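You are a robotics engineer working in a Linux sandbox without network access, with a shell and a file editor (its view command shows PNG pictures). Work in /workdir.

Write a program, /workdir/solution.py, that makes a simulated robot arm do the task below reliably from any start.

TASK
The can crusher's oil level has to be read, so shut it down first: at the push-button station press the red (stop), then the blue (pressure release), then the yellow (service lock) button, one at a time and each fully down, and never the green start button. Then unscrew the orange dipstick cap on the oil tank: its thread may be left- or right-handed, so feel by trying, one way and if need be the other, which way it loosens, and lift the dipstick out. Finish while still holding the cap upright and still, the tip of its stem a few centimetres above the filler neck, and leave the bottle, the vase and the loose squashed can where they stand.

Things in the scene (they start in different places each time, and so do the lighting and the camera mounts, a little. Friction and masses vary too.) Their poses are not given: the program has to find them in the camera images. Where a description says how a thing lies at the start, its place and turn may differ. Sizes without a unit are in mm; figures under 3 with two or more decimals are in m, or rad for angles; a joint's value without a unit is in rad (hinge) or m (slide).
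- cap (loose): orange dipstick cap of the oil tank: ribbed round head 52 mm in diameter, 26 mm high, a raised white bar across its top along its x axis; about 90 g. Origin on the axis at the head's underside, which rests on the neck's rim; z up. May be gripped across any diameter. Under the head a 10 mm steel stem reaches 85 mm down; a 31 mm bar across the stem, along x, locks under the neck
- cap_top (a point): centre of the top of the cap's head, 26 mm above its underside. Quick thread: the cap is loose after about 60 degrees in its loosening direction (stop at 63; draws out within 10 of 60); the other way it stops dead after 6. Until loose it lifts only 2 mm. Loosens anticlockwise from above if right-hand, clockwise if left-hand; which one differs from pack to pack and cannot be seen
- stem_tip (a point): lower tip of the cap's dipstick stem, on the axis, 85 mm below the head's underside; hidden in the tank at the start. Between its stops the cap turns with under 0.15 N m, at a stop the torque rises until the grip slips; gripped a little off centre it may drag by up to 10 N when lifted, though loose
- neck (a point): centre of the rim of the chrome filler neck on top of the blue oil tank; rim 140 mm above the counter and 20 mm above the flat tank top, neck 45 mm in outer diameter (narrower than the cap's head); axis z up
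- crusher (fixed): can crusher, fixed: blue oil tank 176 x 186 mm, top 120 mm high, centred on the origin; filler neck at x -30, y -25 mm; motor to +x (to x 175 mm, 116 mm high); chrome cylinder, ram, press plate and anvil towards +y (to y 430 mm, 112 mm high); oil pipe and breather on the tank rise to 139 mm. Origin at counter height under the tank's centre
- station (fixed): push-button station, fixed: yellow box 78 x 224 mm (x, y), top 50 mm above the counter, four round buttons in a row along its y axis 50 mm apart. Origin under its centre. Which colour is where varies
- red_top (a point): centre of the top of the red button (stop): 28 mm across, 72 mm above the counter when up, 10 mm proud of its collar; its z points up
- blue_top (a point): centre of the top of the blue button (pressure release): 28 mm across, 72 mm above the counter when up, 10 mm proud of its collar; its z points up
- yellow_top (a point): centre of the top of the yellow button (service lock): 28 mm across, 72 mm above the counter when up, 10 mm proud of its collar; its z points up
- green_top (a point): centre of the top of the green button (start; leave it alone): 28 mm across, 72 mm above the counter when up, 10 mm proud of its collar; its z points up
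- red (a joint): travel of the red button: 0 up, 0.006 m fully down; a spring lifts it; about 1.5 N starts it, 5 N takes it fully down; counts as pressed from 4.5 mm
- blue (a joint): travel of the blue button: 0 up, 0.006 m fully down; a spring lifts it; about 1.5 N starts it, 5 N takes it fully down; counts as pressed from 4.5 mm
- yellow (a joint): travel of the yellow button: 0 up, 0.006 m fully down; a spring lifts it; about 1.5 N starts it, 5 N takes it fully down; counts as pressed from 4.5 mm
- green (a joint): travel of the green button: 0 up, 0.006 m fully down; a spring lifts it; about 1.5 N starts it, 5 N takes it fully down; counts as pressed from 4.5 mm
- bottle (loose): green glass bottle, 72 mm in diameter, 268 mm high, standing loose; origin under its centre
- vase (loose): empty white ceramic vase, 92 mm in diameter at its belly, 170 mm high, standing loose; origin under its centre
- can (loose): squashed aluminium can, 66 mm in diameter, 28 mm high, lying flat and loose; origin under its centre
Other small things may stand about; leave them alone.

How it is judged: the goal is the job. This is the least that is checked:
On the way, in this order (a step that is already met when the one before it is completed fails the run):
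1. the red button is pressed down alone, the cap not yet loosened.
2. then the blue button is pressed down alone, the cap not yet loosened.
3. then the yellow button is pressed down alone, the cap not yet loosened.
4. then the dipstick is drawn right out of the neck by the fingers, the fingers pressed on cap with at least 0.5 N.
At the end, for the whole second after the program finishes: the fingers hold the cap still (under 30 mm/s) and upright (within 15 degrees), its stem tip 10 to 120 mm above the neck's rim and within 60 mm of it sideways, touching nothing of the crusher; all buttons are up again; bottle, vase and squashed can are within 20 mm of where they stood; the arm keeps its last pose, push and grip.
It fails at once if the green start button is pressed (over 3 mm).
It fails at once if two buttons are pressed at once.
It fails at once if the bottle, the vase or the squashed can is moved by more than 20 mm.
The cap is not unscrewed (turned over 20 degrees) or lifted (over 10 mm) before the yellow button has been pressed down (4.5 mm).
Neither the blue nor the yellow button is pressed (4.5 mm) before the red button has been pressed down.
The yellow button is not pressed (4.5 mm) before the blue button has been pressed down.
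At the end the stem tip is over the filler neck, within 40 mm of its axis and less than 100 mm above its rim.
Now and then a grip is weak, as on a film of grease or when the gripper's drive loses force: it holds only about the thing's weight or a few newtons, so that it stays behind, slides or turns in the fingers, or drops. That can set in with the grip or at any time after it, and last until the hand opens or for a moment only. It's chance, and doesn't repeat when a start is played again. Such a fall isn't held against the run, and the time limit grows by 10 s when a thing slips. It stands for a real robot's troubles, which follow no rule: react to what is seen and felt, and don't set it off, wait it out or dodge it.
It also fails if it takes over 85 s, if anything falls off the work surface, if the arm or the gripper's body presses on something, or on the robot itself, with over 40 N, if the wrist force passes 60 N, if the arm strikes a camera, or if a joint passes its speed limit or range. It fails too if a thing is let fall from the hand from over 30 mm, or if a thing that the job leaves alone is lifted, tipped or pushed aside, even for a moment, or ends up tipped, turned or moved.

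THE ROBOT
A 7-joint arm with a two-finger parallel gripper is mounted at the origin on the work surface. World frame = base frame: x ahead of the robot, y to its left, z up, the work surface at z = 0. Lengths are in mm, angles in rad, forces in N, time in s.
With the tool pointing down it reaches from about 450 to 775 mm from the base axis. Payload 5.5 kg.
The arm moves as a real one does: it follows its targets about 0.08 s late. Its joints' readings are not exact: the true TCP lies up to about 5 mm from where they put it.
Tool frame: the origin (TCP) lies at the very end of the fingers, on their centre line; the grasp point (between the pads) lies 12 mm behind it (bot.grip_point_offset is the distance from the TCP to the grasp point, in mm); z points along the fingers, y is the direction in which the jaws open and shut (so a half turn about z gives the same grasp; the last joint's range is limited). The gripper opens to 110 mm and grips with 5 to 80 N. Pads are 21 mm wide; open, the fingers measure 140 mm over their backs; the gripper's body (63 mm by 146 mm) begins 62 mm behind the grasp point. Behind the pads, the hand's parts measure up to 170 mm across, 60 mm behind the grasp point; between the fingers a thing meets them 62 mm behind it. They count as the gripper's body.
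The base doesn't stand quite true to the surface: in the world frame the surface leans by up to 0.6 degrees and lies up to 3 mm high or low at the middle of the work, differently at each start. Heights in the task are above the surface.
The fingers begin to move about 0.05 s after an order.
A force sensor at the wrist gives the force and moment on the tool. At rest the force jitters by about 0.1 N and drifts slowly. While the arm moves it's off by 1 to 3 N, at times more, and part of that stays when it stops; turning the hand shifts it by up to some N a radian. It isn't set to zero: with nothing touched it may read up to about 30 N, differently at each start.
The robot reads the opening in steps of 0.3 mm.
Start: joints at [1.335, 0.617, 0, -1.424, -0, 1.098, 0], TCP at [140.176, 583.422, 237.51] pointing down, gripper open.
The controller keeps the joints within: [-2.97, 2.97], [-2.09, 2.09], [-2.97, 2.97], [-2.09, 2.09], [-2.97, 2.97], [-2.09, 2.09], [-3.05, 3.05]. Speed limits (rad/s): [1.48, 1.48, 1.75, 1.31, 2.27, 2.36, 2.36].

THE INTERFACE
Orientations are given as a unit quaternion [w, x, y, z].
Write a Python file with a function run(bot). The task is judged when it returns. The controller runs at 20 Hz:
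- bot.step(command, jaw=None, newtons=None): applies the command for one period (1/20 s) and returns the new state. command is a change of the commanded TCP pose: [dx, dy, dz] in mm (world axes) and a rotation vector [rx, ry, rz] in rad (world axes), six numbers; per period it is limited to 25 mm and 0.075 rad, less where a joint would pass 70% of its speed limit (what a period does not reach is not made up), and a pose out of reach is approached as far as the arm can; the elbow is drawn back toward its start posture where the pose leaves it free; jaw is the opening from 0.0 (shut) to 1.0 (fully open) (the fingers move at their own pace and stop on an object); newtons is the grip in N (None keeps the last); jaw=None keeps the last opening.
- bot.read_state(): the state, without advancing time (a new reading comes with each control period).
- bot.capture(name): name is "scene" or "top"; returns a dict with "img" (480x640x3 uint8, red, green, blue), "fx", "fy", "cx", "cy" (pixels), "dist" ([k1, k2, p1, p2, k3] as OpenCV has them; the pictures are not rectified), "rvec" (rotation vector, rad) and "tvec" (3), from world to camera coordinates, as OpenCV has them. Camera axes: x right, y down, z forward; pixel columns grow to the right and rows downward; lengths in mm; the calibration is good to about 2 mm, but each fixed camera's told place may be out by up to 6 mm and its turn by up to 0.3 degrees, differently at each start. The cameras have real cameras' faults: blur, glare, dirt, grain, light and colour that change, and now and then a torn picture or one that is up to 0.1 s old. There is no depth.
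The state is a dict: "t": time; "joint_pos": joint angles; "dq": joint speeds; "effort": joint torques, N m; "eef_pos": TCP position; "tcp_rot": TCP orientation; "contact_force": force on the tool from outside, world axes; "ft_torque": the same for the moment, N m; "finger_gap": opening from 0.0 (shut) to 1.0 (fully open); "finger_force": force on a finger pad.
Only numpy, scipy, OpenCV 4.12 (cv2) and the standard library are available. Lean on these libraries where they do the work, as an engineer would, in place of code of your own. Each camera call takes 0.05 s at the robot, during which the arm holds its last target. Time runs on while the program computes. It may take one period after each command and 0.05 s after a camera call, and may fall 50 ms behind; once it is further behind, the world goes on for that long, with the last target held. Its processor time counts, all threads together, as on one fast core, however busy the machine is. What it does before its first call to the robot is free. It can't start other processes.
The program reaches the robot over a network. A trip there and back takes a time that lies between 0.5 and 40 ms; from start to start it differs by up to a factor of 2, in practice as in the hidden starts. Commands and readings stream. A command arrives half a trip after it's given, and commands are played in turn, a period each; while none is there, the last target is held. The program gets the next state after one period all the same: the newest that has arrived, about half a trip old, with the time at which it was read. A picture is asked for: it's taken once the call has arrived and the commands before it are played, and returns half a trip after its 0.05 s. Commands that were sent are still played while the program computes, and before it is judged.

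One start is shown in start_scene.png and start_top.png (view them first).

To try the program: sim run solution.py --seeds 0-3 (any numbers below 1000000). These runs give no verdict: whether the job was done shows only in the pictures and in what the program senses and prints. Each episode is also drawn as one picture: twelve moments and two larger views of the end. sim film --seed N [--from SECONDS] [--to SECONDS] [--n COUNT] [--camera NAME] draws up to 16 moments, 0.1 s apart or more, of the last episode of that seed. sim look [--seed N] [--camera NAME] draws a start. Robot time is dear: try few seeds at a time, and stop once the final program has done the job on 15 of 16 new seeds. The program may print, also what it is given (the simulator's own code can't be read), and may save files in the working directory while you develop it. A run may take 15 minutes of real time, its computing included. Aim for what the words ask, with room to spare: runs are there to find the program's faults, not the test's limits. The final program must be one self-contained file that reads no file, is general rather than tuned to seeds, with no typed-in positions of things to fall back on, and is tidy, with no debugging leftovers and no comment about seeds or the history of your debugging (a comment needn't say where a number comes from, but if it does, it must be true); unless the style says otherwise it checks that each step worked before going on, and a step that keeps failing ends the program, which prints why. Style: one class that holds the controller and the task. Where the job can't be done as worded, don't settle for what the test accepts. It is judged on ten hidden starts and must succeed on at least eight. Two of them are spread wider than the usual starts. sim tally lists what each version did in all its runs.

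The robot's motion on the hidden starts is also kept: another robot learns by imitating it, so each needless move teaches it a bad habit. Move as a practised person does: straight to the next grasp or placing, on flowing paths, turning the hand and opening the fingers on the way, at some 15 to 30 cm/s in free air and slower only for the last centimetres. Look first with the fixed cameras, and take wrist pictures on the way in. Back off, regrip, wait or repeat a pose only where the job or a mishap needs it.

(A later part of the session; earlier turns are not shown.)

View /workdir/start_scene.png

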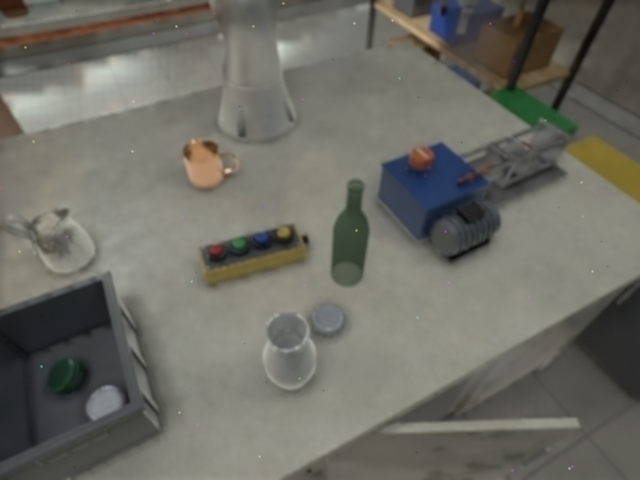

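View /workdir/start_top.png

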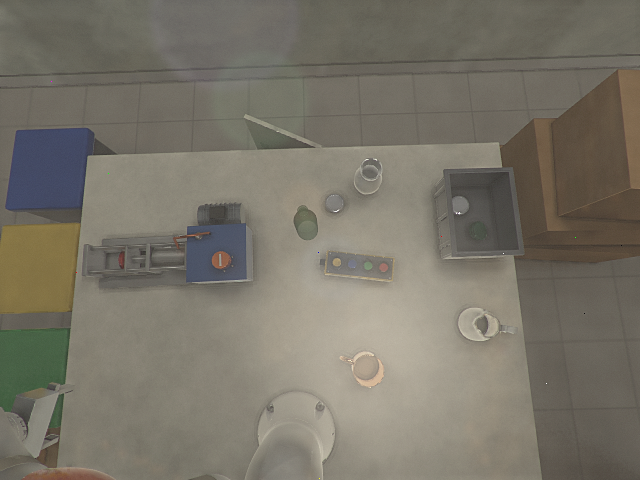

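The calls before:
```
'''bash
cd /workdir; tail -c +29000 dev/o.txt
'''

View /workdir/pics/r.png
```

```text
.9 [ -3.10 -10.83  -1.33] [-2.66 -0.70 -0.16] 51.2 40.0
26.22 turn1 [518.37 141.71 144.35] [ 0.27 -0.72  0.01] 98.3 [ -2.74 -11.76  -2.34] [-2.95 -0.80 -0.19] 51.2 40.0
26.32 turn1 [518.46 141.46 144.35] [ 0.27 -0.72  0.01] 99.6 [ -2.81 -11.13  -3.05] [-2.74 -0.76 -0.48] 51.2 40.0
26.42 turn1 [518.53 141.24 144.34] [ 0.25 -0.69  0.01] 101.0 [ -2.94 -10.09  -3.05] [-2.40 -0.67 -0.95] 51.2 40.0
26.52 turn-1 [518.60 141.04 144.34] [ 0.22 -0.58  0.00] 99.6 [-4.31 -7.72 -3.00] [-1.77 -0.49 -0.75] 51.2 40.0
26.62 turn-1 [518.64 140.90 144.33] [ 0.21 -0.40  0.01] 98.3 [-4.09 -4.86 -2.69] [-1.22 -0.44 -0.37] 51.2 40.0
26.72 turn-1 [518.69 140.80 144.33] [ 0.16 -0.26  0.02] 96.9 [-4.44 -3.49 -2.56] [-0.82 -0.30 -0.09] 51.2 40.0
26.82 turn-1 [518.73 140.73 144.32] [ 0.07 -0.14  0.01] 95.5 [-6.11 -1.68 -3.13] [-0.36  0.09  0.01] 51.2 40.0
26.92 turn-1 [518.74 140.71 144.31] [-0.02 -0.02 -0.02] 94.1 [-7.25  0.08 -2.13] [-0.01  0.27  0.03] 51.2 39.9
27.02 turn-1 [518.72 140.70 144.32] [-0.03 -0.00 -0.02] 92.8 [-6.92 -0.07 -2.52] [0.00 0.27 0.06] 51.2 39.9
27.12 turn-1 [518.72 140.70 144.33] [-0.02  0.00 -0.02] 91.4 [-7.30  0.38 -2.45] [0.00 0.27 0.04] 51.2 39.9
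27.22 turn-1 [518.70 140.70 144.33] [-0.02 -0.00 -0.02] 90.0 [-6.60  0.45 -2.15] [0.02 0.27 0.05] 51.2 39.9
27.32 turn-1 [518.70 140.70 144.35] [-0.03  0.00 -0.02] 88.6 [-6.90 -0.01 -2.54] [0.00 0.28 0.04] 51.2 39.9
27.42 turn-1 [518.69 140.70 144.35] [-0.03  0.00 -0.02] 87.2 [-7.21 -0.04 -2.65] [0.00 0.27 0.04] 51.2 39.9
27.52 turn-1 [518.68 140.69 144.35] [-0.03  0.01 -0.02] 85.9 [-7.23 -0.13 -2.04] [0.01 0.27 0.04] 51.2 39.9
27.62 turn-1 [518.67 140.68 144.36] [-0.02  0.01 -0.02] 84.5 [-7.34 -0.62 -2.48] [0.01 0.28 0.04] 51.2 39.9
27.72 turn-1 [518.65 140.66 144.37] [-0.02  0.01 -0.02] 83.1 [-6.71 -0.10 -2.36] [0.00 0.26 0.03] 51.2 39.9
27.82 turn-1 [518.64 140.65 144.37] [-0.02  0.01 -0.02] 81.7 [-6.97 -0.34 -1.68] [0.03 0.26 0.06] 51.2 39.9
27.92 turn-1 [518.63 140.63 144.39] [-0.02  0.01 -0.03] 80.4 [-6.90  0.10 -2.21] [0.02 0.27 0.02] 51.2 39.9
28.02 turn-1 [518.62 140.63 144.40] [-0.02  0.00 -0.03] 79.0 [-7.00  0.05 -2.56] [-0.00  0.26  0.05] 51.2 39.9
28.12 turn-1 [518.61 140.63 144.40] [-0.02 -0.00 -0.02] 77.6 [-6.86  0.35 -2.73] [-0.01  0.27  0.05] 51.2 39.9
28.22 turn-1 [518.61 140.63 144.40] [-0.02  0.00 -0.02] 76.2 [-7.04  0.28 -2.68] [0.02 0.25 0.04] 51.2 39.9
28.32 turn-1 [518.60 140.62 144.40] [-0.03  0.01 -0.02] 74.9 [-6.80 -0.78 -2.25] [0.00 0.27 0.03] 51.2 39.9
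28.42 turn-1 [518.60 140.60 144.41] [-0.02  0.02 -0.02] 73.5 [-6.47  0.27 -1.90] [0.03 0.27 0.02] 51.2 39.9
28.52 turn-1 [518.59 140.60 144.43] [-0.02  0.01 -0.03] 72.1 [-7.07  0.04 -2.73] [0.02 0.25 0.03] 51.2 39.9
28.62 turn-1 [518.58 140.59 144.43] [-0.02  0.01 -0.02] 70.7 [-7.25  0.24 -2.42] [0.01 0.26 0.02] 51.2 39.9
28.72 turn-1 [518.57 140.58 144.44] [-0.02  0.01 -0.02] 69.4 [-7.10 -0.66 -2.30] [0.02 0.25 0.05] 51.2 39.9
28.82 turn-1 [518.56 140.57 144.45] [-0.02  0.01 -0.02] 68.0 [-6.45  0.58 -3.16] [0.01 0.24 0.04] 51.2 39.9
28.92 turn-1 [518.57 140.58 144.44] [ 0.01  0.07 -0.01] 66.6 [-5.97  2.09 -3.06] [0.33 0.11 0.02] 51.2 39.9
29.02 turn-1 [518.58 140.62 144.44] [0.05 0.14 0.01] 65.2 [-5.40  3.15 -3.03] [ 0.58 -0.01  0.06] 51.2 39.9
29.12 turn-1 [518.60 140.67 144.43] [0.09 0.19 0.03] 63.9 [-5.19  3.81 -3.40] [ 0.74 -0.08  0.05] 51.2 39.9
29.22 turn-1 [518.63 140.75 144.42] [0.11 0.24 0.05] 62.5 [-5.37  4.14 -3.31] [ 0.89 -0.12  0.04] 51.2 39.9
29.32 turn-1 [518.66 140.82 144.40] [0.14 0.29 0.06] 61.1 [-4.78  4.06 -2.98] [ 1.02 -0.17  0.06] 51.2 39.9
29.42 turn-1 [518.70 140.90 144.40] [0.16 0.33 0.07] 59.7 [-4.20  5.76 -3.11] [ 1.15 -0.25  0.09] 51.2 39.9
29.52 turn-1 [518.75 141.01 144.39] [0.17 0.35 0.08] 58.4 [-4.13  5.34 -3.44] [ 1.21 -0.26  0.07] 51.2 39.9
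29.62 turn-1 [518.79 141.11 144.37] [0.19 0.38 0.10] 57.0 [-4.50  6.82 -3.17] [ 1.29 -0.31  0.07] 51.2 39.9
29.72 turn-1 [518.84 141.23 144.36] [0.19 0.39 0.10] 55.6 [-3.85  6.06 -3.08] [ 1.32 -0.30  0.06] 51.2 39.9
29.82 turn-1 [518.90 141.35 144.36] [0.20 0.41 0.09] 54.2 [-3.44  6.27 -2.88] [ 1.37 -0.33  0.07] 51.2 39.9
29.92 turn-1 [518.96 141.47 144.36] [0.20 0.41 0.09] 52.9 [-3.71  6.71 -3.12] [ 1.40 -0.34  0.08] 51.2 39.9
30.02 turn-1 [519.01 141.59 144.35] [0.21 0.42 0.10] 51.5 [-3.86  6.50 -2.44] [ 1.42 -0.35  0.09] 51.2 39.9
30.12 turn-1 [519.07 141.72 144.35] [0.21 0.42 0.10] 50.1 [-4.21  6.44 -3.02] [ 1.44 -0.33  0.08] 51.2 39.9
30.22 turn-1 [519.12 141.84 144.35] [0.21 0.42 0.10] 48.7 [-3.42  7.07 -3.27] [ 1.43 -0.35  0.06] 51.2 39.9
30.32 turn-1 [519.18 141.98 144.34] [0.21 0.42 0.11] 47.4 [-3.77  7.43 -2.96] [ 1.42 -0.36  0.08] 51.2 39.9
30.42 turn-1 [519.23 142.12 144.33] [0.21 0.40 0.11] 46.0 [-3.81  6.97 -3.27] [ 1.39 -0.32  0.06] 51.2 39.9
30.52 turn-1 [519.29 142.25 144.32] [0.21 0.40 0.12] 44.6 [-4.13  6.37 -1.98] [ 1.38 -0.32  0.06] 51.2 39.9
30.62 turn-1 [519.35 142.37 144.34] [0.21 0.41 0.11] 43.2 [-3.81  6.62 -1.94] [ 1.38 -0.32  0.06] 51.2 39.9
30.72 turn-1 [519.40 142.49 144.35] [0.21 0.40 0.11] 41.9 [-4.17  6.53 -2.20] [ 1.36 -0.31  0.05] 51.2 39.9
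30.82 turn-1 [519.45 142.61 144.36] [0.20 0.39 0.10] 40.5 [-3.70  6.12 -2.01] [ 1.32 -0.32  0.06] 51.2 39.9
30.92 turn-1 [519.51 142.73 144.37] [0.27 0.40 0.11] 39.1 [-3.02  6.18 -3.72] [ 1.38 -0.65  0.07] 51.2 39.9
31.02 turn-1 [519.59 142.85 144.34] [0.39 0.40 0.15] 37.7 [-1.47  6.10 -4.77] [ 1.45 -1.07  0.09] 51.2 39.9
31.12 turn-1 [519.70 142.97 144.30] [0.52 0.40 0.20] 36.4 [ 0.43  6.16 -4.74] [ 1.50 -1.42  0.11] 51.2 39.9
31.22 turn-1 [519.85 143.08 144.27] [0.63 0.42 0.24] 35.0 [ 2.05  6.29 -4.64] [ 1.61 -1.78  0.14] 51.2 39.9
31.32 turn-1 [520.03 143.20 144.22] [0.74 0.46 0.27] 33.6 [ 2.89  6.43 -4.76] [ 1.72 -2.08  0.15] 51.2 39.9
31.42 turn-1 [520.22 143.32 144.18] [0.84 0.48 0.32] 32.2 [ 4.04  6.77 -5.35] [ 1.80 -2.35  0.18] 51.2 39.9
31.52 turn-1 [520.43 143.46 144.13] [0.93 0.49 0.35] 30.9 [ 4.76  7.31 -4.46] [ 1.81 -2.59  0.20] 51.2 39.9
31.62 turn-1 [520.66 143.59 144.09] [1.01 0.51 0.38] 29.5 [ 5.88  7.08 -4.74] [ 1.82 -2.80  0.20] 51.2 39.9
31.72 turn-1 [520.91 143.74 144.05] [1.09 0.51 0.41] 28.1 [ 6.21  7.46 -4.12] [ 1.82 -3.01  0.23] 51.2 39.9
31.82 turn-1 [521.18 143.88 144.02] [1.16 0.51 0.44] 26.7 [ 7.32  7.25 -4.60] [ 1.80 -3.17  0.23] 51.2 39.9
31.92 turn-1 [521.46 144.01 143.98] [1.23 0.51 0.47] 25.4 [ 8.15  6.84 -4.81] [ 1.76 -3.37  0.23] 51.2 39.9
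32.02 turn-1 [521.75 144.13 143.95] [1.20 0.48 0.48] 24.0 [ 7.77  5.82 -2.47] [ 1.46 -3.12  0.60] 51.2 39.9
32.12 turn-1 [522.02 144.23 143.95] [1.14 0.43 0.45] 22.6 [ 5.81  4.77 -2.97] [ 1.17 -2.91  1.07] 51.2 39.9
```

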